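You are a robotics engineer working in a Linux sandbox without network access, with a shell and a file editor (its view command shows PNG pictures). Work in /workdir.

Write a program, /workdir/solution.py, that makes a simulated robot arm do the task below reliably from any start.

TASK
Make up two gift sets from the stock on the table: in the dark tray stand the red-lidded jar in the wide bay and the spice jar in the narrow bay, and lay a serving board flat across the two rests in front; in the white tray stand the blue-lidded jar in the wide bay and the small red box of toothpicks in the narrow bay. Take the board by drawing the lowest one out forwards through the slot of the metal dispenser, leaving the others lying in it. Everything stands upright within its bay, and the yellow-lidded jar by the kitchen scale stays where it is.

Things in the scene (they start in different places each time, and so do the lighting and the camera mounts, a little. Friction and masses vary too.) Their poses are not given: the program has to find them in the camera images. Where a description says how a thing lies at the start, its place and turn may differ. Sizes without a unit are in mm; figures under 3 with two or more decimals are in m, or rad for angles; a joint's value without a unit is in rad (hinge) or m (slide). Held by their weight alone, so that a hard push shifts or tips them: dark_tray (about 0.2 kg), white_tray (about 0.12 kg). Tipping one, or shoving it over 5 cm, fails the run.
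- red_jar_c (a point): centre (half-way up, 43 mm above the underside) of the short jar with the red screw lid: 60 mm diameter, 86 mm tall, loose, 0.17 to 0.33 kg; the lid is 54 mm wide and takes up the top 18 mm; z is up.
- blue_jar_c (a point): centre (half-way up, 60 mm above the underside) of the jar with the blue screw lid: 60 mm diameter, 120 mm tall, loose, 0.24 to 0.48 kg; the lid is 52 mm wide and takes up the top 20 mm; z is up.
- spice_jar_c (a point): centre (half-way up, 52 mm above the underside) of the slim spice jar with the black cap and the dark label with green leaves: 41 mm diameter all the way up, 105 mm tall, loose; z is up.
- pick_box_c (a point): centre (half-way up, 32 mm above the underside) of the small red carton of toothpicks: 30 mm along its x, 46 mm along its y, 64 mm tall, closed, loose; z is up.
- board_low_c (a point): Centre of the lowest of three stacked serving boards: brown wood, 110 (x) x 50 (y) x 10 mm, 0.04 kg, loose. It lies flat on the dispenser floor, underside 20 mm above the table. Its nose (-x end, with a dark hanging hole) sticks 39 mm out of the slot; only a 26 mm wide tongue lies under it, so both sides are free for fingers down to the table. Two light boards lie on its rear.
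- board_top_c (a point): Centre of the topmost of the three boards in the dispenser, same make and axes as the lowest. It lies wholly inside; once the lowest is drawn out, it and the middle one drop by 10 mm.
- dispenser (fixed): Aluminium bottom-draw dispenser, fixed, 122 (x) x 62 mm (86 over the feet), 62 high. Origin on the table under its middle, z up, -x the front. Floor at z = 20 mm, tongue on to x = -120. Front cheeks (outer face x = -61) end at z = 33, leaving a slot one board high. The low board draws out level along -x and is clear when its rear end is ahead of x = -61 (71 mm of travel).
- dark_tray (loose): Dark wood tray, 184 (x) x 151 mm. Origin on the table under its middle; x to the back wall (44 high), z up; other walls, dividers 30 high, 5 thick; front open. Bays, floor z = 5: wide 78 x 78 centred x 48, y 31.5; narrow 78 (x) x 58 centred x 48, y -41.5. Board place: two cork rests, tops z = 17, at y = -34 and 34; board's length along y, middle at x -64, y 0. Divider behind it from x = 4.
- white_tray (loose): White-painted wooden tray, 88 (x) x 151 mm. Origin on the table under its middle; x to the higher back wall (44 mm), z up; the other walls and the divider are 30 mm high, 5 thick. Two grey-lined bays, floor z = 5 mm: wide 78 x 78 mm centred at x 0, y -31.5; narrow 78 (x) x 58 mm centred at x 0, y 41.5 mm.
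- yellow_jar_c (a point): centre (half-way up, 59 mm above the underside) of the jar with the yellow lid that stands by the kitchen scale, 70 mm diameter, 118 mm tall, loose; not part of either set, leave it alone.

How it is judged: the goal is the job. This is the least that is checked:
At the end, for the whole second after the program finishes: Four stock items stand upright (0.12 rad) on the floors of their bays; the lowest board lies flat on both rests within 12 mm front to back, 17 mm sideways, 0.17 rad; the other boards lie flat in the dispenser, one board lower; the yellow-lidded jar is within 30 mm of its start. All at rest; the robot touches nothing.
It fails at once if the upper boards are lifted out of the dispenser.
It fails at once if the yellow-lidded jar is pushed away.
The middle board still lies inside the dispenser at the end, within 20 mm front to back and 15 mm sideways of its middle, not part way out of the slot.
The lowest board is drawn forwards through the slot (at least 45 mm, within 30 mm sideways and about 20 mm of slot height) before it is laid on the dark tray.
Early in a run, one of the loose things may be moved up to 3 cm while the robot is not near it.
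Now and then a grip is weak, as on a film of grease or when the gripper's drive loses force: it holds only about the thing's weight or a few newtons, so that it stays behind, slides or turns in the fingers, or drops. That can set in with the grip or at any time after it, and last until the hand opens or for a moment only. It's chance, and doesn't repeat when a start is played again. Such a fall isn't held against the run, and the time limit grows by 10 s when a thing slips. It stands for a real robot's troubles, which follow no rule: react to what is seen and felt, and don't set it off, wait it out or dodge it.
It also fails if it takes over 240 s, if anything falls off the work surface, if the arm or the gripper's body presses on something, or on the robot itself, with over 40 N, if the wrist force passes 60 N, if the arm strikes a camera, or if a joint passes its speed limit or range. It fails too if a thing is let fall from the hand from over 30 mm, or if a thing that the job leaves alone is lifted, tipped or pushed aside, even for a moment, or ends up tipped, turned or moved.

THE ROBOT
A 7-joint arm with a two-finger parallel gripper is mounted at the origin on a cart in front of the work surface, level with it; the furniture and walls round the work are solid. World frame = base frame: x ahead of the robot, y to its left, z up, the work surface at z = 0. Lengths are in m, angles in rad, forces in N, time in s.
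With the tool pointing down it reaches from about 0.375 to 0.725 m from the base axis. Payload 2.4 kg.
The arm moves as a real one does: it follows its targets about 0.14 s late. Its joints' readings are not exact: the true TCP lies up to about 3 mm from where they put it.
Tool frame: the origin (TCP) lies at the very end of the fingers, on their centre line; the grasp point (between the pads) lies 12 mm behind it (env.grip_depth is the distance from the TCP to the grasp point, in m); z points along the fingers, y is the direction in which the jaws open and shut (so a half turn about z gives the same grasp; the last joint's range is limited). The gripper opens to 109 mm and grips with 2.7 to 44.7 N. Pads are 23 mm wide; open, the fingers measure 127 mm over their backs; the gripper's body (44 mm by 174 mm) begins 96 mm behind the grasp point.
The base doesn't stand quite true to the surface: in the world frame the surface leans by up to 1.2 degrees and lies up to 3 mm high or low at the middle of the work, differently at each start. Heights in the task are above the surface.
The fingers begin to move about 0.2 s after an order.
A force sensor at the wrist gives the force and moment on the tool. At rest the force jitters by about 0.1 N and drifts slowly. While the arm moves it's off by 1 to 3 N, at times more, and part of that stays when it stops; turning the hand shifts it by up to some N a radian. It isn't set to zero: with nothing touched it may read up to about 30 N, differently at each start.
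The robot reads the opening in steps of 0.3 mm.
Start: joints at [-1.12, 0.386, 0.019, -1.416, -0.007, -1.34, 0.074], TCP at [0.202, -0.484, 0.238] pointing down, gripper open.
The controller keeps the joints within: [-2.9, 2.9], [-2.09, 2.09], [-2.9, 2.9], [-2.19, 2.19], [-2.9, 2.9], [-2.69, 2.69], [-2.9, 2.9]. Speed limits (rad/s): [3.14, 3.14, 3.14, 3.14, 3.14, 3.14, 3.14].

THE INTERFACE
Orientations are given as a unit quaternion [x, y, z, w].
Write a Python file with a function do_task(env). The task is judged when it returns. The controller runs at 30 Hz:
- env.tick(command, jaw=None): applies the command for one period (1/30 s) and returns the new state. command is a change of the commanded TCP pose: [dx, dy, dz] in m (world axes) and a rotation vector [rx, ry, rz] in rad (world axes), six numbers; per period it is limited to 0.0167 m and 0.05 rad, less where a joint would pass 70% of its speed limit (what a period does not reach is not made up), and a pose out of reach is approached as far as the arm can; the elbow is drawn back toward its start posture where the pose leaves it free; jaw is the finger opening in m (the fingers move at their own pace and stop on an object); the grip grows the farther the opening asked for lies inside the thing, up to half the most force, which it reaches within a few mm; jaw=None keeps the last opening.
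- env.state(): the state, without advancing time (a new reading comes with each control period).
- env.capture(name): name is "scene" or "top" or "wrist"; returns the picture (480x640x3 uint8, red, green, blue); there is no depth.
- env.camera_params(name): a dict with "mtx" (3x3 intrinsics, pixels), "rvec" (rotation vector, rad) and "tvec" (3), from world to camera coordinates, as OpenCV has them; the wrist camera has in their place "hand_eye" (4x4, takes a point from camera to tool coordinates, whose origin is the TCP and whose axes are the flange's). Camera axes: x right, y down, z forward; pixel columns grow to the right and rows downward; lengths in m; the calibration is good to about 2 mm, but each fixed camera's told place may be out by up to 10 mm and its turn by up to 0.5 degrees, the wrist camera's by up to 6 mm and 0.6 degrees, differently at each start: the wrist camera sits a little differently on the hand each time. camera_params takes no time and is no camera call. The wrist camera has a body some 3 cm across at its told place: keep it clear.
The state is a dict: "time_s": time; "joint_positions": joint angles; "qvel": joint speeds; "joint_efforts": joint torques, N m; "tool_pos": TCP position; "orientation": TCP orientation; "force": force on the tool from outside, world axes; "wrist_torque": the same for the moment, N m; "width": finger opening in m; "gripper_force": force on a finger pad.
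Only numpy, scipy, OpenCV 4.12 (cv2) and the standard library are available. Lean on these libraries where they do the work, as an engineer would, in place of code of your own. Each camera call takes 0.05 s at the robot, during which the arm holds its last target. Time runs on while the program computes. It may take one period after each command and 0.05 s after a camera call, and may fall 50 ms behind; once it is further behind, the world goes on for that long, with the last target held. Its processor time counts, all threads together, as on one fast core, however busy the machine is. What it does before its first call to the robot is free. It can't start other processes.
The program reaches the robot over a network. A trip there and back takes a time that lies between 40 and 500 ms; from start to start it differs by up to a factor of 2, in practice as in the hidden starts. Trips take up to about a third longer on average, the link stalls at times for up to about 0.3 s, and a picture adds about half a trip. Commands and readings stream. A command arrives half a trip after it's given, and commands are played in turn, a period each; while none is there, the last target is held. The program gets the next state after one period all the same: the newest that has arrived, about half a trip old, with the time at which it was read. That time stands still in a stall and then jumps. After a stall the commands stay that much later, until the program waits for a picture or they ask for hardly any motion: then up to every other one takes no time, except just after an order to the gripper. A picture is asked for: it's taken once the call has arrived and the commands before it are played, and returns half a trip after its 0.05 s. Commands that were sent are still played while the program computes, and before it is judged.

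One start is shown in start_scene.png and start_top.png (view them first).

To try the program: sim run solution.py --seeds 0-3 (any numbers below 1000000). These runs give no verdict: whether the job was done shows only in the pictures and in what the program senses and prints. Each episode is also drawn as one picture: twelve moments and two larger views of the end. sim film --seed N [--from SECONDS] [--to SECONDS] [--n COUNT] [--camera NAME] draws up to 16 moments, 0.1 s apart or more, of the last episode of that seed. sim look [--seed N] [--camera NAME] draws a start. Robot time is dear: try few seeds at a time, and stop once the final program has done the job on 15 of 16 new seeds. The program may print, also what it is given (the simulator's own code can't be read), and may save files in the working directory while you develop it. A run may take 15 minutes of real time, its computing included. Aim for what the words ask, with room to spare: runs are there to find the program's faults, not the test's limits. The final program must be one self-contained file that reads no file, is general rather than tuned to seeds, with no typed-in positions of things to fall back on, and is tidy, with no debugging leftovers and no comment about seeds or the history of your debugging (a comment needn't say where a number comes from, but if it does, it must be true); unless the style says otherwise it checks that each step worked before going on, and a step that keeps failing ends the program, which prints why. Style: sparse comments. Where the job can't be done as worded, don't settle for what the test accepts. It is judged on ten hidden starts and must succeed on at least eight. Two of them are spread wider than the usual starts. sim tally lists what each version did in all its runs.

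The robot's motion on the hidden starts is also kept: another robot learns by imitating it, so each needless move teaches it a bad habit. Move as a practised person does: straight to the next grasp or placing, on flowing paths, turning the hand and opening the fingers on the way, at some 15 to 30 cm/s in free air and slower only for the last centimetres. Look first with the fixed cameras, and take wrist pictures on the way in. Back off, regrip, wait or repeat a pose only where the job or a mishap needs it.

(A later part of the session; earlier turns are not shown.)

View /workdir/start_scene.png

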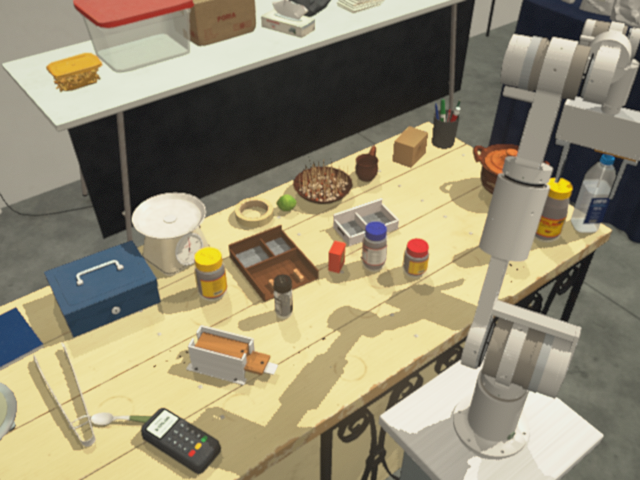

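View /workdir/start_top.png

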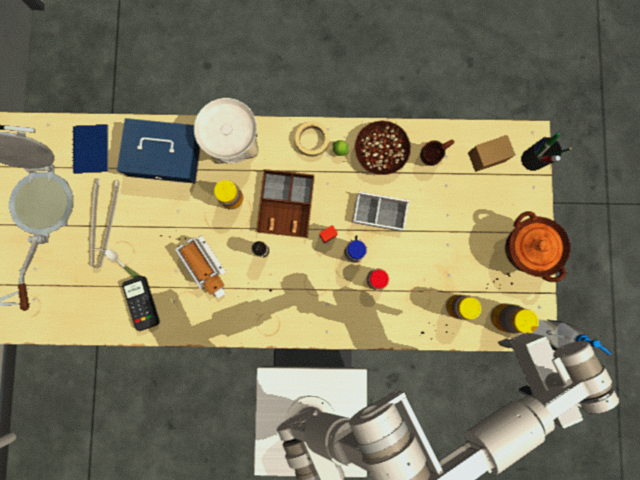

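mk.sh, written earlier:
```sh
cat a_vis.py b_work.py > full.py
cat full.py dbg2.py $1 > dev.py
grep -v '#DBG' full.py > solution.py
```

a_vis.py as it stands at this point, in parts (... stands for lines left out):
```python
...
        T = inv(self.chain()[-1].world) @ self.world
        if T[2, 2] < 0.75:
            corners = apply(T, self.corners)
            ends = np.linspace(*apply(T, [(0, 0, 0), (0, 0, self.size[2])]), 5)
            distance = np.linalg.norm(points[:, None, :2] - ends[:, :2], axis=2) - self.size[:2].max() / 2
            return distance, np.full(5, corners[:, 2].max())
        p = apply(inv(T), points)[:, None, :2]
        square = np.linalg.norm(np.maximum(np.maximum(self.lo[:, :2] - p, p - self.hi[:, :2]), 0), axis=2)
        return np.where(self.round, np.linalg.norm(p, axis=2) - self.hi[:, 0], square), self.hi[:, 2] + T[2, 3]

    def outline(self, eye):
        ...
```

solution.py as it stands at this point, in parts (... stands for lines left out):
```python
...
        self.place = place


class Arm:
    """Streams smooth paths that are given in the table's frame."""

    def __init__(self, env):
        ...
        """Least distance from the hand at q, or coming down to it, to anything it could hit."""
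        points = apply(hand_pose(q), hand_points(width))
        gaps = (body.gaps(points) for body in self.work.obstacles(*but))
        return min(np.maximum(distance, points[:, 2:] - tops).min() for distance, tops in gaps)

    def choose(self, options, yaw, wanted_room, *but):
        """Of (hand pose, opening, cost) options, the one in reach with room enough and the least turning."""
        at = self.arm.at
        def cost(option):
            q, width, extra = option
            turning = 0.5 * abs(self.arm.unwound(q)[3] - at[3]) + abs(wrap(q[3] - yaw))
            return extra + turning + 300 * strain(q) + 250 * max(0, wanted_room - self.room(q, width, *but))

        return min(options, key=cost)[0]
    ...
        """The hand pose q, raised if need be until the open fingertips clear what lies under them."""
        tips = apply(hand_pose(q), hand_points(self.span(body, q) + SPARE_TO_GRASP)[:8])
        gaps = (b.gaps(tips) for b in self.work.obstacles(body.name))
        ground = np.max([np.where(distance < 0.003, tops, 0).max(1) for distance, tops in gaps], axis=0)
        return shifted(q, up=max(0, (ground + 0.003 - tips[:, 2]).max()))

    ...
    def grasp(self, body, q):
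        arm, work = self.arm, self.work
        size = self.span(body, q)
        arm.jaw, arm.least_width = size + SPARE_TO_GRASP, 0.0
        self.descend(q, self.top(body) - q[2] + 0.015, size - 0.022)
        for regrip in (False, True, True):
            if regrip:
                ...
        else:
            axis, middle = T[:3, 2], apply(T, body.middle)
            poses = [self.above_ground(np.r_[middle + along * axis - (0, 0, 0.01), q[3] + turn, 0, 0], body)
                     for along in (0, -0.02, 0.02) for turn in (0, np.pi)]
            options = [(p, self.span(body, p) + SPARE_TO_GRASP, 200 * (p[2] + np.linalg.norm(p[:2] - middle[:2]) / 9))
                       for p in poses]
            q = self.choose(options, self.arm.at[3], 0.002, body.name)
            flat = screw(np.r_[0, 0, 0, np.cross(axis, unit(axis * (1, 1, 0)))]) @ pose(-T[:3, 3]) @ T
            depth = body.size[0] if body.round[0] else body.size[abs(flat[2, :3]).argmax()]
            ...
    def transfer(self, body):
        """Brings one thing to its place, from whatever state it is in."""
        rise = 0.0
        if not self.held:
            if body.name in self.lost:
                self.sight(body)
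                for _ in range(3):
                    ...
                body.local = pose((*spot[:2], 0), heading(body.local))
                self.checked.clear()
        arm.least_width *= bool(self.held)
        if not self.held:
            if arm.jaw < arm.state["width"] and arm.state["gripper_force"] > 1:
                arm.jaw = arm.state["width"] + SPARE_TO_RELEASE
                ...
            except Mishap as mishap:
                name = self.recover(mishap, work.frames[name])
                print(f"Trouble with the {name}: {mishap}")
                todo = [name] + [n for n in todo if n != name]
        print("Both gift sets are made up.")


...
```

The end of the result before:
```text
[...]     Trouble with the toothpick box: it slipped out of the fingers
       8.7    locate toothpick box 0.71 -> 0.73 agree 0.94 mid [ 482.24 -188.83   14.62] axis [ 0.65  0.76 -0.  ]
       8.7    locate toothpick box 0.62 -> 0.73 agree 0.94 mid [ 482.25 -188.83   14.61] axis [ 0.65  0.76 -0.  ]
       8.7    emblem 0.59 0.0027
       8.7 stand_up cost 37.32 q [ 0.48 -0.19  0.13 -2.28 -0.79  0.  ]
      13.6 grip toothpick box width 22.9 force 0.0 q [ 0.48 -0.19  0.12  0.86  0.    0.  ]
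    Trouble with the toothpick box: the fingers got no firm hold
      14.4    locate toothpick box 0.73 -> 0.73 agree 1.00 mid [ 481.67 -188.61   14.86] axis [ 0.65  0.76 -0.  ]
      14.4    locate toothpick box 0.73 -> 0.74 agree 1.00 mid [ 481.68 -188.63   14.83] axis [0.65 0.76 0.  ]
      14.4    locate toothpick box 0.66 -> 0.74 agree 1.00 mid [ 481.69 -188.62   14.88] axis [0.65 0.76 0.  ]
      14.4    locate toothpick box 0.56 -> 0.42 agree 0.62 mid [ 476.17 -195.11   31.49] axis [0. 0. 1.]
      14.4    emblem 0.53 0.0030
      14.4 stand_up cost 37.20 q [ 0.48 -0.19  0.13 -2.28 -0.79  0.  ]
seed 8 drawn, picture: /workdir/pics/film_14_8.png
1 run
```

```bash
cd /workdir; ls -t d | head -3; sim film --seed 8 --from 8 --to 17.1 --n 12 --camera wrist
```

View /workdir/pics/film_14_8.png

```text
sfm_589.pkl
sfm_95265.pkl
sfm_8273.pkl
picture: /workdir/pics/part_0_8.png
```

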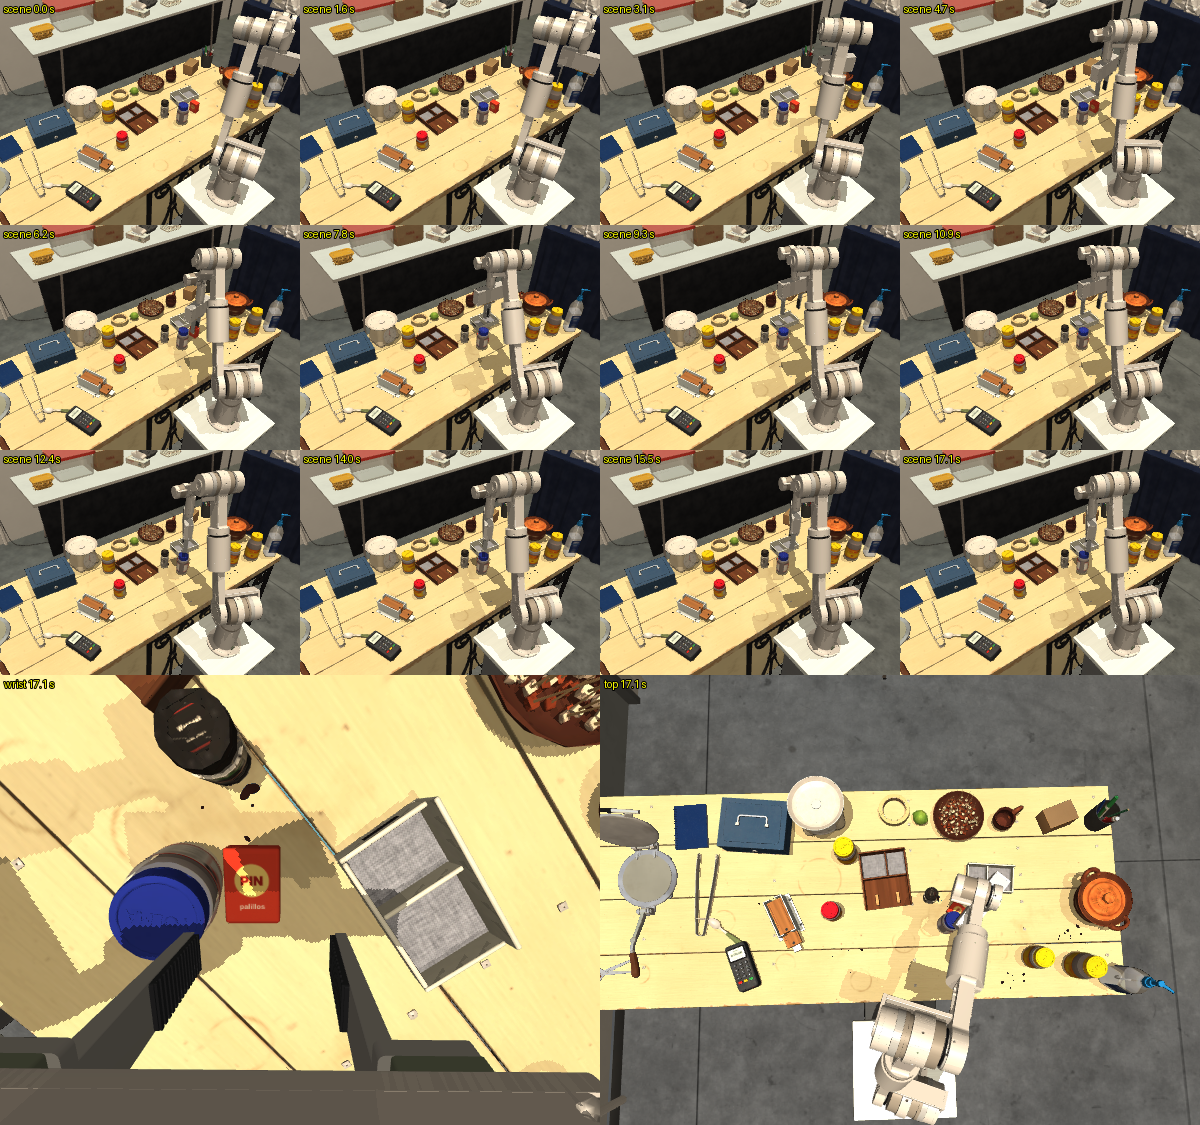

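```bash
cd /workdir; python3 - <<'E'
s=open('b_work.py').read()
def rep(a,b):
    global s
    assert a in s,a
    s=s.replace(a,b)
rep("np.where(distance < 0.003, tops, 0)","np.where((distance < 0.003) & (tops < 0.05), tops, 0)")
rep('''        arm.jaw, arm.least_width = size + SPARE_TO_GRASP, 0.0
''','''        roomy = self.room(q, size + SPARE_TO_GRASP, body.name, "dispenser") > 0.006
        opening = size + (SPARE_TO_GRASP if roomy else SPARE_TO_RELEASE)
        if self.room(q, opening, body.name, "dispenser") < 0.001 or q[2] > self.top(body) - 0.003:
            raise Blocked("there is no room for the fingers")
        arm.jaw, arm.least_width = opening, 0.0
''')
rep('''body.name, "dispenser") > 0.006''','''body.name) > 0.002''');rep(''', body.name, "dispenser") < 0.001''',''', body.name) < 0.001''')
rep("body.name) > 0.002","body.name) > 0.003")
rep("class Arm:\n",'''class Blocked(Mishap):
    pass


class Arm:
''')
rep('''                     for along in (0, -0.02, 0.02) for turn in (0, np.pi)]
''','''                     for along, turn in itertools.product((0, -0.02, 0.02), (0, np.pi))]
            if not body.round[0]:
                poses += [self.above_ground(np.r_[middle - (0, 0, 0.01), q[3] + turn, 0, 0], body)
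                          for turn in (-np.pi / 2, np.pi / 2)]
''')
rep("q = self.choose(options, self.arm.at[3], 0.002, body.name)","q = self.choose(options, self.arm.at[3], 0.002, body.name, weight=1500)")
rep("def choose(self, options, yaw, wanted_room, *but):","def choose(self, options, yaw, wanted_room, *but, weight=250):")
rep("+ 250 * max(0, wanted_room","+ weight * max(0, wanted_room")
rep('''        return min(np.maximum(distance, points[:, 2:] - tops).min() for distance, tops in gaps)''','''        return min(np.maximum(distance, points[:, 2:] - tops).min() for distance, tops in gaps)''')
rep('''                todo = [name] + [n for n in todo if n != name]
''','''                todo = [n for n in todo if n != name]
                stock = [n for n in todo if n in STOCK and isinstance(mishap, Blocked)]
                nearest = sorted(stock, key=lambda n: np.linalg.norm((work.frames[n].world - work.frames[name].world)[:2, 3]))
                todo = list(dict.fromkeys(nearest[:1] + [name] + todo))
''')
rep('''        if not self.held:
            if arm.jaw < arm''','''        if not self.held:
            if arm.jaw < arm''')
open('b_work.py','w').write(s)
s=open('a_vis.py').read()
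rep('''        square = np.linalg.norm(np.maximum(np.maximum(self.lo[:, :2] - p, p - self.hi[:, :2]), 0), axis=2)
''','''        beyond = np.maximum(self.lo[:, :2] - p, p - self.hi[:, :2])
        square = np.linalg.norm(np.maximum(beyond, 0), axis=2) + np.minimum(beyond.max(2), 0)
''')
rep('''            ends = np.linspace(*apply(T, [(0, 0, 0), (0, 0, self.size[2])]), 5)''','''            ends = np.linspace(*apply(T, [(0, 0, 0.01), (0, 0, self.size[2] - 0.01)]), 5)''')
open('a_vis.py','w').write(s)
E
sed -i "s/^class Spy:/def dump():\n    pickle.dump(G,open('d\/last.pkl','wb'))\nclass Spy:/" dbg2.py
sh mk.sh dropA.py; sim run dev.py --seeds 8 > o.txt; grep -v -E 'find|track|moved' o.txt
```

```text
seed 8: ran (163.61 s, 15.89 s of it while the program computed)
  peaks (forces smoothed over 0.04 s; joint_speed as a share of its limit): {'wrist_N': 17.51, 'joint_speed': 0.75}
  printed:
       0.0 110 bare spots
       6.0 grip toothpick box width 29.8 force 22.3 q [ 0.47 -0.27  0.04  6.45  0.    0.  ]
       6.6 FORCED DROP toothpick box at [ 0.52 -0.26  0.09 -0.01 -0.   -0.  ]
       7.0    held toothpick box start [ 12.   0.   6.   0. 200.   0.] fit [  9.57  -0.1   -5.03   0.02 141.14   0.11] agree 0.68 score 0.49
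    Trouble with the toothpick box: it slipped out of the fingers
       8.9    locate toothpick box 0.76 -> 0.73 agree 0.92 mid [ 458.91 -206.74   14.5 ] axis [-0.35  0.94 -0.  ]
       8.9    locate toothpick box 0.64 -> 0.74 agree 0.93 mid [ 458.88 -206.74   14.51] axis [-0.35  0.94 -0.  ]
       8.9    locate toothpick box 0.60 -> 0.73 agree 0.92 mid [ 458.95 -206.72   14.51] axis [-0.35  0.94 -0.  ]
       8.9    emblem 0.59 0.0034
       8.9 stand_up cost 17.84 q [ 0.46 -0.21  0.01 -1.21 -0.79  0.  ]
      13.9 grip toothpick box width 46.0 force 22.3 q [ 0.46 -0.21  0.   -1.21  0.    0.  ]
      16.5    held toothpick box start [0. 0. 0. 0. 0. 0.] fit [ -1.27  -0.12  -0.24  -0.47 -33.39  -4.57] agree 0.96 score 0.80
      17.9 place toothpick box q [ 0.42 -0.01  0.01 -1.59  0.03  0.  ]
      19.4    locate toothpick box 0.73 -> 0.73 agree 0.99 mid [419.85 -12.98  15.92] axis [0.02 1.   0.  ]
      19.4    locate toothpick box 0.72 -> 0.73 agree 0.99 mid [419.84 -12.68  14.68] axis [0.02 1.   0.  ]
      19.4    locate toothpick box 0.61 -> 0.46 agree 0.64 mid [418.86 -29.75  31.12] axis [-0.01  0.01  1.  ]
      19.4    emblem 0.53 0.0025
      19.4 stand_up cost 0.00 q [ 0.42 -0.01  0.01 -1.59 -0.79  0.  ]
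      24.4 grip toothpick box width 46.0 force 22.3 q [ 0.42 -0.01  0.01 -1.59 -0.79  0.  ]
      26.9    held toothpick box start [0. 0. 0. 0. 0. 0.] fit [ 0.31 -0.08  0.6   0.05  3.28  0.28] agree 1.00 score 0.77
      28.5 place toothpick box q [ 0.42 -0.28  0.04 -1.11  0.78 -0.  ]
      30.3    locate toothpick box 0.93 -> 0.91 agree 0.99 mid [ 419.49 -282.68   33.61] axis [-0.    0.01  1.  ]
      30.3    locate toothpick box 0.89 -> 0.91 agree 0.99 mid [ 419.44 -282.48   31.94] axis [-0.    0.01  1.  ]
      30.3    locate toothpick box 0.82 -> 0.91 agree 0.99 mid [ 419.45 -282.51   31.95] axis [-0.    0.01  1.  ]
      30.3    locate toothpick box 0.76 -> 0.91 agree 0.99 mid [ 419.44 -282.44   31.91] axis [-0.    0.01  1.  ]
      30.3    in_place toothpick box [-163.96  -40.74   -6.22] tilt 0.011 yaw 2.107
      34.2 grip toothpick box width 29.8 force 22.3 q [ 0.42 -0.28  0.04  6.74  0.    0.  ]
      35.5    held toothpick box start [4. 0. 3. 0. 0. 0.] fit [ 2.59  0.26  0.79 -4.29 -9.91 -1.07] agree 1.00 score 0.95
      37.2 place toothpick box q [ 0.58 -0.25  0.04 -0.08  0.01  0.  ]
      39.1    confirm toothpick box wrist 0.91 1.00
      39.1    in_place toothpick box [ 0.21 -0.98 -0.19] tilt 0.007 yaw 1.569
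      41.5 grip blue jar width 56.9 force 22.3 q [ 0.44 -0.15  0.07 -0.08  0.    0.  ]
      42.3 FORCED DROP blue jar at [ 0.46 -0.19  0.14 -0.08 -0.   -0.  ]
    Trouble with the blue jar: it slipped out of the fingers
      46.2    locate blue jar 0.94 -> 0.87 agree 0.90 mid [ 486.08 -239.12   59.53] axis [ 0. -0.  1.]
      48.1    locate blue jar 0.95 -> 0.94 agree 0.98 mid [ 486.42 -239.57   59.96] axis [-0.  0.  1.]
      48.1    locate blue jar 0.94 -> 0.94 agree 1.00 mid [ 486.27 -239.63   59.65] axis [-0.  0.  1.]
      48.1    in_place blue jar [-105.62   79.42   -5.66] tilt 0.004 yaw 0.056
      50.8 grip blue jar width 56.9 force 22.5 q [ 0.49 -0.24  0.07 -0.08  0.    0.  ]
    Trouble with the blue jar: it slipped out of the fingers
      53.1    locate blue jar 0.96 -> 0.91 agree 0.95 mid [ 484.28 -240.59   59.59] axis [-0.  0.  1.]
      53.1    locate blue jar 0.94 -> 0.90 agree 0.95 mid [ 484.34 -240.82   59.99] axis [-0.    0.01  1.  ]
      53.1    in_place blue jar [-107.2    78.65   -5.65] tilt 0.005 yaw -0.009
      55.7 grip blue jar width 57.5 force 22.4 q [ 0.48 -0.24  0.07 -0.08  0.    0.  ]
      57.1    held blue jar start [-4.  0. -6.  0.  0.  0.] fit [ 0.88 -0.44  0.34  2.45  8.27  0.03] agree 0.88 score 0.94
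      57.1    confirm toothpick box wrist 0.88 0.98
      57.1    in_place toothpick box [-1.06 -2.55  1.39] tilt 0.014 yaw 1.570
      59.0 place blue jar q [ 0.59 -0.33  0.08 -0.08 -0.   -0.  ]
      64.7 grip red jar width 58.8 force 22.4 q [0.49 0.21 0.04 0.11 0.   0.  ]
      65.4 FORCED DROP red jar at [ 0.53  0.17  0.1   0.11 -0.   -0.  ]
    Trouble with the red jar: it slipped out of the fingers
      67.6    locate red jar 0.94 -> 0.80 agree 0.74 mid [574.54  25.49  38.03] axis [ 0.15 -0.99  0.03]
      67.6    locate red jar 0.92 -> 0.77 agree 0.67 mid [574.3   25.14  38.12] axis [ 0.18 -0.98  0.03]
      67.6    locate red jar 0.90 -> 0.74 agree 0.65 mid [574.14  25.53  38.47] axis [ 0.15 -0.99  0.02]
      67.6    locate red jar 0.87 -> 0.65 agree 0.54 mid [572.46  26.05  38.78] axis [ 0.18 -0.98 -0.01]
      67.6 stand_up cost 1.66 q [ 0.57  0.02  0.03  1.72 -0.79  0.  ]
      71.7 grip red jar width 69.2 force 17.0 q [0.57 0.03 0.03 4.86 0.   0.  ]
    Trouble with the red jar: the fingers got no firm hold
      73.4    locate red jar 0.94 -> 0.53 agree 0.48 mid [585.65  17.2   50.96] axis [ 0.27 -0.95  0.12]
      73.4    locate red jar 0.93 -> 0.57 agree 0.53 mid [585.13  19.18  45.4 ] axis [ 0.29 -0.95  0.06]
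      73.4    locate red jar 0.87 -> 0.56 agree 0.52 mid [587.18  19.23  47.02] axis [ 0.26 -0.96  0.08]
      73.4 stand_up cost 4.22 q [ 0.59  0.02  0.04  1.87 -0.79  0.  ]
      76.4 grip red jar width 57.2 force 22.4 q [0.59 0.02 0.04 5.01 0.   0.  ]
    Trouble with the red jar: it slipped out of the fingers
      78.7    locate red jar 0.97 -> 0.69 agree 0.63 mid [582.27  21.25  40.61] axis [ 0.26 -0.97  0.02]
      78.7    locate red jar 0.96 -> 0.78 agree 0.70 mid [582.84  21.86  39.59] axis [ 0.26 -0.97  0.01]
      78.7    locate red jar 0.91 -> 0.73 agree 0.63 mid [583.52  22.02  39.96] axis [ 0.26 -0.97 -0.  ]
      78.7    locate red jar 0.90 -> 0.78 agree 0.68 mid [581.46  21.58  39.77] axis [ 0.26 -0.97  0.  ]
      78.7 stand_up cost 6.05 q [ 0.58  0.02  0.03  1.83 -0.79  0.  ]
      81.7 grip red jar width 58.3 force 28.0 q [0.58 0.02 0.03 4.97 0.   0.  ]
      83.5    held red jar start [ 0.  0. -6.  0.  0.  0.] fit [ -0.33   0.07  -6.78   0.02 -10.5  -11.55] agree 0.68 score 0.97
      84.9 place red jar q [ 0.39  0.14  0.03 -1.21  0.01  0.  ]
      86.3    locate red jar 0.94 -> 0.73 agree 0.64 mid [389.07 137.64  29.48] axis [ 0.35 -0.94 -0.  ]
      86.3    locate red jar 0.92 -> 0.69 agree 0.59 mid [389.12 137.45  30.92] axis [ 0.35 -0.94  0.  ]
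      86.3    locate red jar 0.87 -> 0.70 agree 0.58 mid [391.09 138.4   30.19] axis [ 0.33 -0.94  0.  ]
      86.3    locate red jar 0.83 -> 0.73 agree 0.66 mid [389.32 137.71  29.9 ] axis [ 0.34 -0.94  0.  ]
      86.3 stand_up cost 0.00 q [ 0.39  0.14  0.02  1.92 -0.79  0.  ]
      91.4 grip red jar width 61.4 force 21.2 q [ 0.39  0.14  0.02  1.92 -0.79  0.  ]
      93.7    held red jar start [  -8.    0.  -18.    0. -100.    0.] fit [0. 0. 0. 0. 0. 0.] agree 0.25 score 0.72
      95.5 place red jar q [ 0.39  0.13  0.05  1.92  0.79 -0.  ]
      97.7    locate red jar 0.95 -> 0.88 agree 0.90 mid [384.7  139.52  42.01] axis [ 0.   -0.01  1.  ]
      97.7    locate red jar 0.91 -> 0.88 agree 0.91 mid [384.98 139.57  43.17] axis [-0. -0.  1.]
      97.7    in_place red jar [-251.28   97.79   -4.8 ] tilt 0.007 yaw -0.146
     100.5 grip red jar width 58.3 force 22.3 q [0.38 0.14 0.04 1.   0.   0.  ]
     102.2    held red jar start [-4.  0. -3.  0.  0.  0.] fit [-1.88 -0.28  0.8  -0.3  13.23 -0.01] agree 0.84 score 0.98
     104.0 place red jar q [ 0.65  0.08  0.05  0.14 -0.01 -0.  ]
     106.2    confirm red jar wrist 0.88 0.95
     106.2    in_place red jar [ 1.2   5.15 -0.83] tilt 0.016 yaw -1.003
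     106.2    confirm toothpick box wrist 0.93 1.00
     106.2    in_place toothpick box [-0.93 -2.62  1.51] tilt 0.013 yaw 1.569
     108.7 grip spice jar width 40.4 force 22.3 q [ 0.53 -0.1   0.06  0.15  0.    0.  ]
     109.3 FORCED DROP spice jar at [ 0.56 -0.07  0.12  0.15 -0.   -0.  ]
    Trouble with the spice jar: it slipped out of the fingers
     113.7    locate spice jar 0.83 -> 0.73 agree 0.80 mid [559.4   34.61  39.57] axis [-0.62  0.78  0.11]
     113.7    locate spice jar 0.83 -> 0.63 agree 0.68 mid [560.9   34.42  42.23] axis [-0.63  0.77  0.09]
     113.7    locate spice jar 0.82 -> 0.68 agree 0.75 mid [558.92  33.96  41.5 ] axis [-0.6   0.79  0.11]
     116.1    locate spice jar 0.89 -> 0.76 agree 0.83 mid [558.88  35.46  37.9 ] axis [-0.63  0.77  0.1 ]
     116.1    locate spice jar 0.88 -> 0.54 agree 0.49 mid [559.67  34.29  38.13] axis [-0.63  0.78  0.02]
     116.1 stand_up cost 1.09 q [ 0.56  0.04  0.03 -0.89 -0.79  0.  ]
     120.2 grip spice jar width 40.4 force 22.3 q [ 0.56  0.04  0.03 -0.89  0.    0.  ]
     121.9    held spice jar start [-4.  0. -6.  0.  0.  0.] fit [-0.87  0.09 -4.4  -0.25  0.25 -6.36] agree 0.68 score 0.83
     123.3 place spice jar q [ 0.48  0.2   0.02 -1.17 -0.1  -0.  ]
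     124.8    locate spice jar 0.82 -> 0.73 agree 0.81 mid [479.8  200.2   21.39] axis [-0.39  0.92  0.  ]
     124.8    locate spice jar 0.81 -> 0.70 agree 0.75 mid [479.81 199.9   22.57] axis [-0.39  0.92  0.  ]
     124.8    locate spice jar 0.73 -> 0.73 agree 0.80 mid [480.13 200.16  21.37] axis [-0.4   0.92  0.  ]
     124.8    locate spice jar 0.72 -> 0.66 agree 0.70 mid [479.23 199.43  21.24] axis [-0.38  0.93  0.  ]
     124.8 stand_up cost 0.00 q [ 0.48  0.2   0.02 -1.16 -0.79  0.  ]
     128.0 grip spice jar width 40.4 force 22.3 q [ 0.48  0.2   0.02 -1.16 -0.79  0.  ]
     130.2    held spice jar start [-4.  0. -3.  0.  0.  0.] fit [-2.55  0.75 -2.39 -0.79  5.51 -2.31] agree 0.68 score 0.93
     131.6 place spice jar q [ 0.48  0.2   0.06 -1.17  0.78  0.  ]
     133.5    locate spice jar 0.89 -> 0.82 agree 0.88 mid [482.28 189.41  51.86] axis [-0.    0.01  1.  ]
     133.5    locate spice jar 0.89 -> 0.84 agree 0.93 mid [482.28 189.63  50.58] axis [-0.    0.01  1.  ]
     133.5    in_place spice jar [-150.95  208.52   -4.94] tilt 0.012 yaw -0.144
     136.3 grip spice jar width 40.4 force 22.4 q [ 0.48  0.19  0.06 -1.    0.    0.  ]
     138.3    held spice jar start [-8.  0.  0.  0.  0.  0.] fit [-5.83  0.53  1.67  4.58 12.45  0.12] agree 0.60 score 0.84
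     138.3    confirm red jar wrist 0.97 0.89
     138.3    in_place red jar [ 0.46  3.83 -0.39] tilt 0.017 yaw -1.002
     138.3    confirm toothpick box wrist 0.95 0.98
     138.3    in_place toothpick box [-0.95 -2.55  1.21] tilt 0.013 yaw 1.568
     140.1 place spice jar q [ 0.67  0.01  0.07  0.14 -0.   -0.01]
     145.0 grip board width 50.0 force 22.3 q [0.41 0.34 0.02 0.42 0.   0.  ]
     146.4    held board start [0. 0. 0. 0. 0. 0.] fit [  0.08  -0.11  -0.22   0.2  -18.68  11.46] agree 0.97 score 0.78
     148.1 FORCED DROP board at [ 0.41  0.18  0.08  0.91  0.01 -0.  ]
    Trouble with the board: it slipped out of the fingers
     150.6    slot 0.00 -0.124
     150.6    locate board 0.93 -> 0.91 agree 0.97 mid [462.7  175.13   7.35] axis [-0.  0.  1.]
     152.7    slot 0.05 -0.060
     152.7    locate board 0.86 -> 0.86 agree 1.00 mid [462.48 175.81   5.84] axis [-0.01  0.    1.  ]
     152.7    locate board 0.84 -> 0.54 agree 0.48 mid [547.17  17.19  42.17] axis [0.04 0.12 0.99]
     152.7    in_place board [-58.39 155.78 -15.9 ] tilt 0.006 yaw 1.102
     155.9 grip board width 49.7 force 22.4 q [0.47 0.2  0.   1.24 0.   0.  ]
     157.4    held board start [-4.  0.  0.  0.  0.  0.] fit [-0.55 -0.08 -0.9   0.16 -2.06  4.67] agree 0.77 score 0.81
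     157.4    confirm red jar wrist 0.93 0.97
     157.4    in_place red jar [1.76 2.61 0.19] tilt 0.014 yaw -0.999
     159.0 place board q [ 0.54  0.06  0.02  1.71  0.   -0.  ]
     160.6    confirm board wrist 0.79 0.88
     160.6    in_place board [-0.9  -1.39 -1.43] tilt 0.009 yaw 1.569
     160.6    confirm spice jar wrist 0.82 0.70
     160.6    in_place spice jar [ 1.2  -5.09 -0.37] tilt 0.003 yaw 0.999
     161.4    confirm blue jar top 0.74 0.83
     161.4    in_place blue jar [-0.65 -2.52  0.41] tilt 0.007 yaw -0.007
     161.4    confirm toothpick box top 0.72 1.00
     161.4    in_place toothpick box [-0.93 -2.59  1.33] tilt 0.012 yaw 1.567
    Both gift sets are made up.
    dump 589
seed 8 drawn, picture: /workdir/pics/film_15_8.png
1 run
```

View /workdir/pics/film_15_8.png

```bash
cd /workdir; sh mk.sh; sim run dev.py --seeds 9-14 > o.txt; grep -v -E 'find|track|moved|bare|confirm|grip|place [a-z ]+ q' o.txt
```

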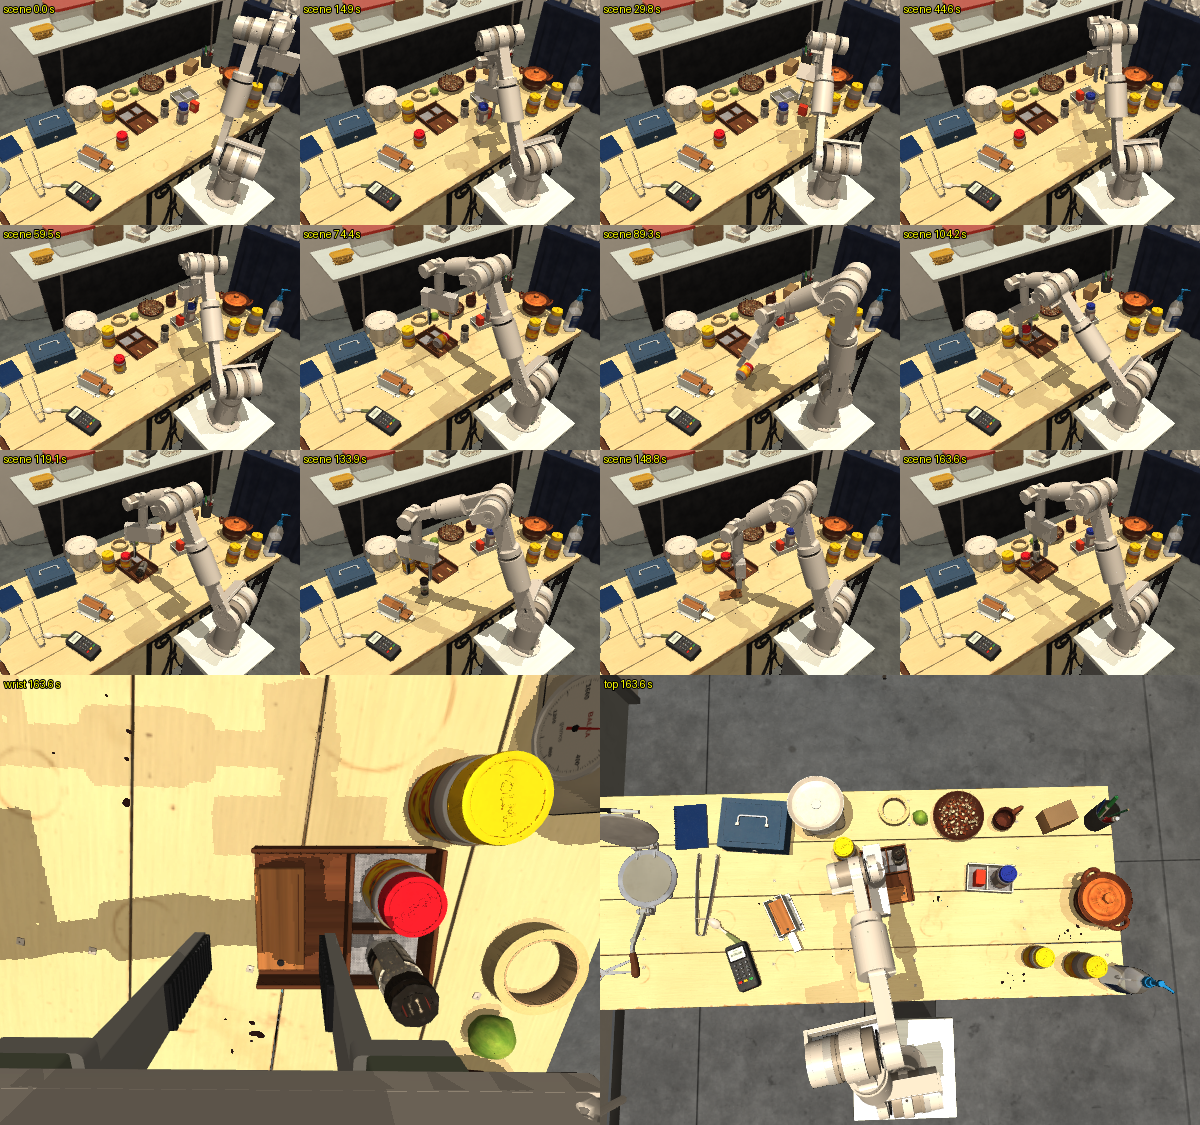

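```text
seed 9: ran (54.74 s, 1.97 s of it while the program computed)
  peaks (forces smoothed over 0.04 s; joint_speed as a share of its limit): {'wrist_N': 5.15, 'joint_speed': 0.44}
  printed:
       7.3    held red jar start [0. 0. 3. 0. 0. 0.] fit [ 0.86 -0.08  4.44  0.29 11.5   0.  ] agree 0.86 score 0.92
      16.4    held toothpick box start [0. 0. 0. 0. 0. 0.] fit [ 0.66  0.18 -0.63 -2.09 -0.82  0.1 ] agree 1.00 score 0.90
      26.2    held spice jar start [0. 0. 3. 0. 0. 0.] fit [ 0.12  0.04  1.34 -0.97 -1.    0.  ] agree 0.90 score 0.92
      26.2    in_place red jar [-0.88 -2.18 -1.08] tilt 0.005 yaw -0.102
      35.4    held blue jar start [-8.  0. -9.  0.  0.  0.] fit [-0.03 -0.52 -1.53 -4.46  1.1  -0.01] agree 0.67 score 0.89
      35.4    in_place toothpick box [ 0.26 -0.25 -0.18] tilt 0.003 yaw 1.572
      44.0    held board start [0. 0. 0. 0. 0. 0.] fit [  0.33  -0.02  -1.12   0.56 -15.21   7.75] agree 0.96 score 0.94
      47.8    held board start [0. 0. 0. 0. 0. 0.] fit [-0.03  0.23 -0.62  0.01  5.69  1.51] agree 0.93 score 0.92
      47.8    in_place spice jar [ 1.57 -1.71  0.8 ] tilt 0.005 yaw -0.041
      51.3    in_place board [-0.54  0.89 -1.01] tilt 0.001 yaw 1.566
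      52.3    in_place blue jar [1.48 0.19 0.09] tilt 0.001 yaw -0.050
    Both gift sets are made up.
    dump 16687
seed 10: ran (50.23 s, 2.17 s of it while the program computed)
  peaks (forces smoothed over 0.04 s; joint_speed as a share of its limit): {'wrist_N': 5.91, 'joint_speed': 0.36}
  printed:
       8.0    held red jar start [-4.  0. -3.  0.  0.  0.] fit [-0.99  0.02  1.12 -1.28 -0.35  0.  ] agree 0.97 score 0.94
      17.1    held toothpick box start [0. 0. 3. 0. 0. 0.] fit [-1.68  0.44 -0.19 -0.99 -4.52  0.2 ] agree 1.00 score 0.97
      20.9    in_place toothpick box [-0.05  1.39 -0.45] tilt 0.006 yaw -1.571
      20.9    in_place red jar [-1.97  3.87 -0.01] tilt 0.013 yaw 0.199
      25.0    held blue jar start [0. 0. 0. 0. 0. 0.] fit [-0.28 -0.55 -0.2  -1.86  0.42  0.  ] agree 0.82 score 0.96
      33.1    held spice jar start [-4.  0. -3.  0.  0.  0.] fit [ 0.63  0.49  1.7  -2.33 -2.05  0.  ] agree 0.83 score 0.87
      41.5    held board start [0. 0. 0. 0. 0. 0.] fit [  0.23   0.02  -0.48   0.43 -18.62   8.35] agree 0.96 score 0.92
      44.4    held board start [0. 0. 0. 0. 0. 0.] fit [-0.01  0.06 -0.23  0.12  3.37  2.34] agree 0.83 score 0.86
      44.4    in_place spice jar [ 1.99 -2.37  1.09] tilt 0.005 yaw 0.228
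      47.5    in_place board [-0.46 -0.6   0.54] tilt 0.002 yaw 1.568
      48.2    in_place blue jar [-0.33  0.78 -0.15] tilt 0.000 yaw -0.105
    Both gift sets are made up.
    dump 41802
seed 11: ran (52.7 s, 1.91 s of it while the program computed)
  peaks (forces smoothed over 0.04 s; joint_speed as a share of its limit): {'wrist_N': 8.37, 'joint_speed': 0.45}
  printed:
       8.2    held red jar start [-4.  0. -3.  0.  0.  0.] fit [ 0.3   0.21  1.61  3.35  6.74 -0.01] agree 0.93 score 0.94
      17.0    held toothpick box start [0. 0. 0. 0. 0. 0.] fit [ 0.81 -0.2  -0.11 -0.56  5.94  1.12] agree 1.00 score 0.89
      25.5    held blue jar start [-4.  0. -3.  0.  0.  0.] fit [ 0.93 -0.09  2.1   1.94  3.13  0.  ] agree 0.85 score 0.95
      25.5    in_place toothpick box [ 0.14  2.1  -1.41] tilt 0.005 yaw -1.564
      34.6    held spice jar start [-4.  0. -3.  0.  0.  0.] fit [  0.53   0.01   2.76  -1.5  -12.39   0.  ] agree 0.85 score 0.91
      34.6    in_place red jar [ 0.67 -2.19 -0.19] tilt 0.005 yaw 0.070
      43.3    held board start [0. 0. 0. 0. 0. 0.] fit [ 0.47 -0.13 -0.3   0.23  2.58 -0.92] agree 1.00 score 0.94
      46.3    held board start [0. 0. 0. 0. 0. 0.] fit [-0.57  0.15 -1.91  0.1  59.2   0.99] agree 0.91 score 0.87
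      46.3    in_place spice jar [ 2.87 -2.65  0.47] tilt 0.006 yaw 0.268
      49.6    in_place board [ 0.63 -0.72 -0.41] tilt 0.001 yaw 1.570
      50.5    in_place blue jar [-0.77 -3.4   0.03] tilt 0.004 yaw 0.332
    Both gift sets are made up.
    dump 45656
seed 12: ran (54.48 s, 2.54 s of it while the program computed)
  peaks (forces smoothed over 0.04 s; joint_speed as a share of its limit): {'wrist_N': 5.87, 'joint_speed': 0.4}
  printed:
       7.7    held toothpick box start [0. 0. 0. 0. 0. 0.] fit [-0.17  0.28 -2.76 -2.76  5.32 -0.54] agree 0.98 score 0.97
      11.1    in_place toothpick box [-2.4   2.02  0.47] tilt 0.014 yaw -1.577
    Trouble with the red jar: it slipped out of the fingers
      15.8    locate red jar 0.93 -> 0.84 agree 0.84 mid [423.01  79.12  41.65] axis [-0.  0.  1.]
      15.8    locate red jar 0.92 -> 0.89 agree 0.92 mid [423.04  79.15  41.64] axis [-0. -0.  1.]
      15.8    in_place red jar [-219.05  221.67   -5.34] tilt 0.002 yaw 0.121
      20.7    held red jar start [-4.  0. -3.  0.  0.  0.] fit [-0.22  0.12  0.92 -1.18  0.08 -0.  ] agree 0.90 score 0.93
      30.0    held spice jar start [0. 0. 3. 0. 0. 0.] fit [ -0.52   0.18   1.91  -4.84 -10.13   0.01] agree 0.73 score 0.90
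      30.0    in_place red jar [ 1.07 -1.55  0.34] tilt 0.005 yaw 0.115
      38.0    held blue jar start [ 0.  0. -3.  0.  0.  0.] fit [ 1.83  0.28  0.8   0.38  8.84 -0.  ] agree 0.81 score 0.92
      45.4    held board start [ 0.  0. -3.  0.  0.  0.] fit [  0.22   0.01  -2.05   0.32 -11.94   5.41] agree 1.00 score 0.95
      48.7    held board start [0. 0. 0. 0. 0. 0.] fit [ 0.03  0.12 -0.23  0.19  6.49  1.05] agree 0.86 score 0.88
      48.7    in_place spice jar [ 1.48 -1.76  1.3 ] tilt 0.009 yaw 0.193
      51.8    in_place board [-2.16 -0.61  0.14] tilt 0.003 yaw 1.569
      52.5    in_place blue jar [1.47 0.15 0.16] tilt 0.002 yaw 0.228
    Both gift sets are made up.
    dump 63223
seed 13: ran (108.92 s, 7.45 s of it while the program computed)
  peaks (forces smoothed over 0.04 s; joint_speed as a share of its limit): {'wrist_N': 37.41, 'joint_speed': 0.71}
  printed:
    Trouble with the toothpick box: the fingers got no firm hold
       6.8    locate toothpick box 0.94 -> 0.92 agree 0.99 mid [ 370.17 -280.77   14.65] axis [-0.07  1.   -0.  ]
       6.8    locate toothpick box 0.85 -> 0.93 agree 1.00 mid [ 370.29 -280.81   14.69] axis [-0.07  1.    0.  ]
       6.8    locate toothpick box 0.72 -> 0.93 agree 1.00 mid [ 370.14 -280.87   14.67] axis [-0.07  1.   -0.  ]
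       6.8    locate toothpick box 0.65 -> 0.49 agree 0.66 mid [ 379.32 -283.67   22.25] axis [ 0.05 -1.   -0.  ]
       6.8    emblem 0.01 -0.0016
       6.8 stand_up cost 2.73 q [ 0.37 -0.28  0.01  1.64 -0.79  0.  ]
      13.9    held toothpick box start [0. 0. 0. 0. 0. 0.] fit [ 0.31 -0.12 -1.19  0.19 -5.56 -0.5 ] agree 0.98 score 0.97
      16.9    locate toothpick box 0.98 -> 0.93 agree 1.00 mid [358.64 258.98  14.53] axis [-0.56  0.83  0.  ]
      16.9    locate toothpick box 0.94 -> 0.93 agree 1.00 mid [358.64 259.    14.53] axis [-0.56  0.83  0.  ]
      16.9    locate toothpick box 0.94 -> 0.93 agree 1.00 mid [358.69 258.94  15.86] axis [ 0.56 -0.83 -0.  ]
      16.9    locate toothpick box 0.69 -> 0.92 agree 0.98 mid [358.7  258.83  14.49] axis [-0.56  0.83 -0.  ]
      16.9    emblem 0.01 -0.0005
      16.9 stand_up cost 0.00 q [ 0.36  0.26  0.01  2.17 -0.79  0.  ]
      24.4    held toothpick box start [  0.   0.  -6.   0. 100.   0.] fit [ -1.03  -0.03  -5.03   4.08 -43.85  14.37] agree 0.97 score 0.96
      28.4    locate toothpick box 0.92 -> 0.92 agree 0.98 mid [358.14 262.53  33.11] axis [0. 0. 1.]
      28.4    locate toothpick box 0.91 -> 0.91 agree 0.98 mid [358.05 262.51  31.31] axis [ 0. -0.  1.]
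      28.4    locate toothpick box 0.90 -> 0.91 agree 0.98 mid [358.03 262.51  31.31] axis [ 0. -0.  1.]
      28.4    locate toothpick box 0.71 -> 0.50 agree 0.53 mid [362.73 266.25  23.47] axis [0.8 0.6 0. ]
      28.4    in_place toothpick box [-248.22  156.35   -3.91] tilt 0.004 yaw -0.688
      34.0    held toothpick box start [-4.  0. -6.  0.  0.  0.] fit [-1.83  0.18 -3.1  -4.19 -2.96 -5.34] agree 0.98 score 0.97
      37.7    in_place toothpick box [ 0.04  0.62 -0.38] tilt 0.007 yaw -1.576
      43.0    held red jar start [0. 0. 0. 0. 0. 0.] fit [ 0.74  0.14  0.73  2.72  5.12 -0.  ] agree 0.98 score 0.93
      52.1    held spice jar start [0. 0. 0. 0. 0. 0.] fit [ 0.52 -0.01  1.11  0.89 -8.58  0.  ] agree 0.86 score 0.90
      52.1    in_place red jar [ 0.23 -0.38 -0.46] tilt 0.002 yaw 0.286
      60.8    held blue jar start [-4.  0. -6.  0.  0.  0.] fit [ 0.83 -0.55  0.56 -3.47 -0.38  0.01] agree 0.83 score 0.90
      69.7    held board start [0. 0. 0. 0. 0. 0.] fit [  0.16  -0.09  -0.24   0.41 -17.77   6.08] agree 0.99 score 0.91
      74.0    held board start [0. 0. 0. 0. 0. 0.] fit [ 0.02  0.08 -0.1  -0.01 -3.05  0.36] agree 0.65 score 0.90
      74.0    in_place spice jar [ 1.96 -0.18  1.72] tilt 0.008 yaw 0.002
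      78.3    in_place blue jar [ 0.15  0.82 -0.09] tilt 0.001 yaw 0.249
      80.0    slot 0.00 -0.124
      80.0    locate board 0.93 -> 0.71 agree 0.60 mid [ 475.8  -243.43   18.4 ] axis [-0.02  0.    1.  ]
      80.0    locate board 0.82 -> 0.80 agree 0.76 mid [ 470.65 -270.66    9.83] axis [-0.   -0.01  1.  ]
      80.0    locate board 0.81 -> 0.76 agree 0.71 mid [ 470.57 -271.08    9.21] axis [-0.02 -0.02  1.  ]
      80.0    locate board 0.81 -> 0.56 agree 0.41 mid [ 473.98 -271.93   27.1 ] axis [-0.   -0.02  1.  ]
      80.0    in_place board [ -3.07 -25.43 -11.57] tilt 0.008 yaw 1.583
      84.3    held board start [0. 0. 6. 0. 0. 0.] fit [ 7.33  0.01 10.78  0.05 -0.84 -1.76] agree 0.70 score 0.57
      90.3    slot 0.00 -0.124
      90.3    locate board 0.93 -> 0.64 agree 0.49 mid [ 477.51 -242.17   21.35] axis [ 0.   -0.01  1.  ]
      90.3    locate board 0.84 -> 0.90 agree 0.95 mid [ 472.32 -272.89    9.69] axis [-0.   -0.02  1.  ]
      90.3    locate board 0.84 -> 0.86 agree 0.88 mid [ 472.51 -270.68    9.65] axis [ 0. -0.  1.]
      90.3    locate board 0.81 -> 0.70 agree 0.59 mid [ 476.41 -263.75   26.24] axis [-0. -0.  1.]
      90.3    in_place board [ -1.14 -26.43 -11.73] tilt 0.020 yaw 1.617
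      94.7    held board start [4. 0. 6. 0. 0. 0.] fit [ 14.52   0.13  15.3    0.22 -30.72 -17.04] agree 0.51 score 0.54
     100.9    slot 0.00 -0.124
     103.1    slot 0.00 -0.124
     103.1    locate board 0.88 -> 0.64 agree 0.49 mid [ 477.08 -251.89   27.57] axis [0.   0.01 1.  ]
     105.5    slot 0.00 -0.124
     105.5    locate board 0.90 -> 0.65 agree 0.50 mid [ 477.54 -254.64   27.16] axis [-0.   -0.01  1.  ]
     105.5    in_place board [ 1.63 -7.48  5.7 ] tilt 0.012 yaw 1.600
    Both gift sets are made up.
    dump 98869
seed 14: ran (60.3 s, 2.7 s of it while the program computed)
  peaks (forces smoothed over 0.04 s; joint_speed as a share of its limit): {'wrist_N': 6.26, 'joint_speed': 0.42}
  printed:
       8.3    held toothpick box start [0. 0. 3. 0. 0. 0.] fit [-1.72  0.32 -1.18 -1.01  1.9   1.01] agree 0.88 score 0.90
      12.3    in_place toothpick box [-2.57  3.17  0.58] tilt 0.003 yaw -1.585
      17.8    held red jar start [-4.  0. -6.  0.  0.  0.] fit [ 1.62  0.4   1.87  1.31 -3.91 -0.01] agree 0.82 score 0.90
    Trouble with the spice jar: it slipped out of the fingers
      27.5    locate spice jar 0.71 -> 0.63 agree 0.80 mid [429.25 -38.93  50.61] axis [-0. -0.  1.]
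      27.5    locate spice jar 0.68 -> 0.57 agree 0.73 mid [429.28 -38.91  50.91] axis [ 0. -0.  1.]
      27.5    in_place spice jar [-137.88  338.65   -4.84] tilt 0.002 yaw -0.115
      33.0    held spice jar start [0. 0. 0. 0. 0. 0.] fit [0.29 0.34 0.82 0.86 4.9  0.01] agree 0.69 score 0.90
      33.0    in_place red jar [-0.24 -1.09  0.47] tilt 0.002 yaw 0.317
      41.7    held blue jar start [0. 0. 0. 0. 0. 0.] fit [ 0.51  0.55 -0.32 -0.82 17.72  0.  ] agree 0.79 score 0.88
      49.7    held board start [0. 0. 0. 0. 0. 0.] fit [  0.26   0.13  -1.11   0.26 -15.16   3.  ] agree 1.00 score 0.93
      53.5    held board start [0. 0. 0. 0. 0. 0.] fit [ 0.06  0.08 -0.5   0.39  8.09  2.64] agree 0.84 score 0.95
      53.5    in_place spice jar [ 0.89 -1.48  1.13] tilt 0.006 yaw -0.110
      57.0    in_place board [-1.36 -1.5  -0.09] tilt 0.002 yaw 1.568
      58.0    in_place blue jar [-1.89 -0.08 -0.12] tilt 0.003 yaw 0.017
    Both gift sets are made up.
    dump 75852
seed 9 drawn, picture: /workdir/pics/film_21_9.png
seed 10 drawn, picture: /workdir/pics/film_21_10.png
seed 11 drawn, picture: /workdir/pics/film_21_11.png
seed 12 drawn, picture: /workdir/pics/film_21_12.png
seed 13 drawn, picture: /workdir/pics/film_21_13.png
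seed 14 drawn, picture: /workdir/pics/film_21_14.png
6 run
```

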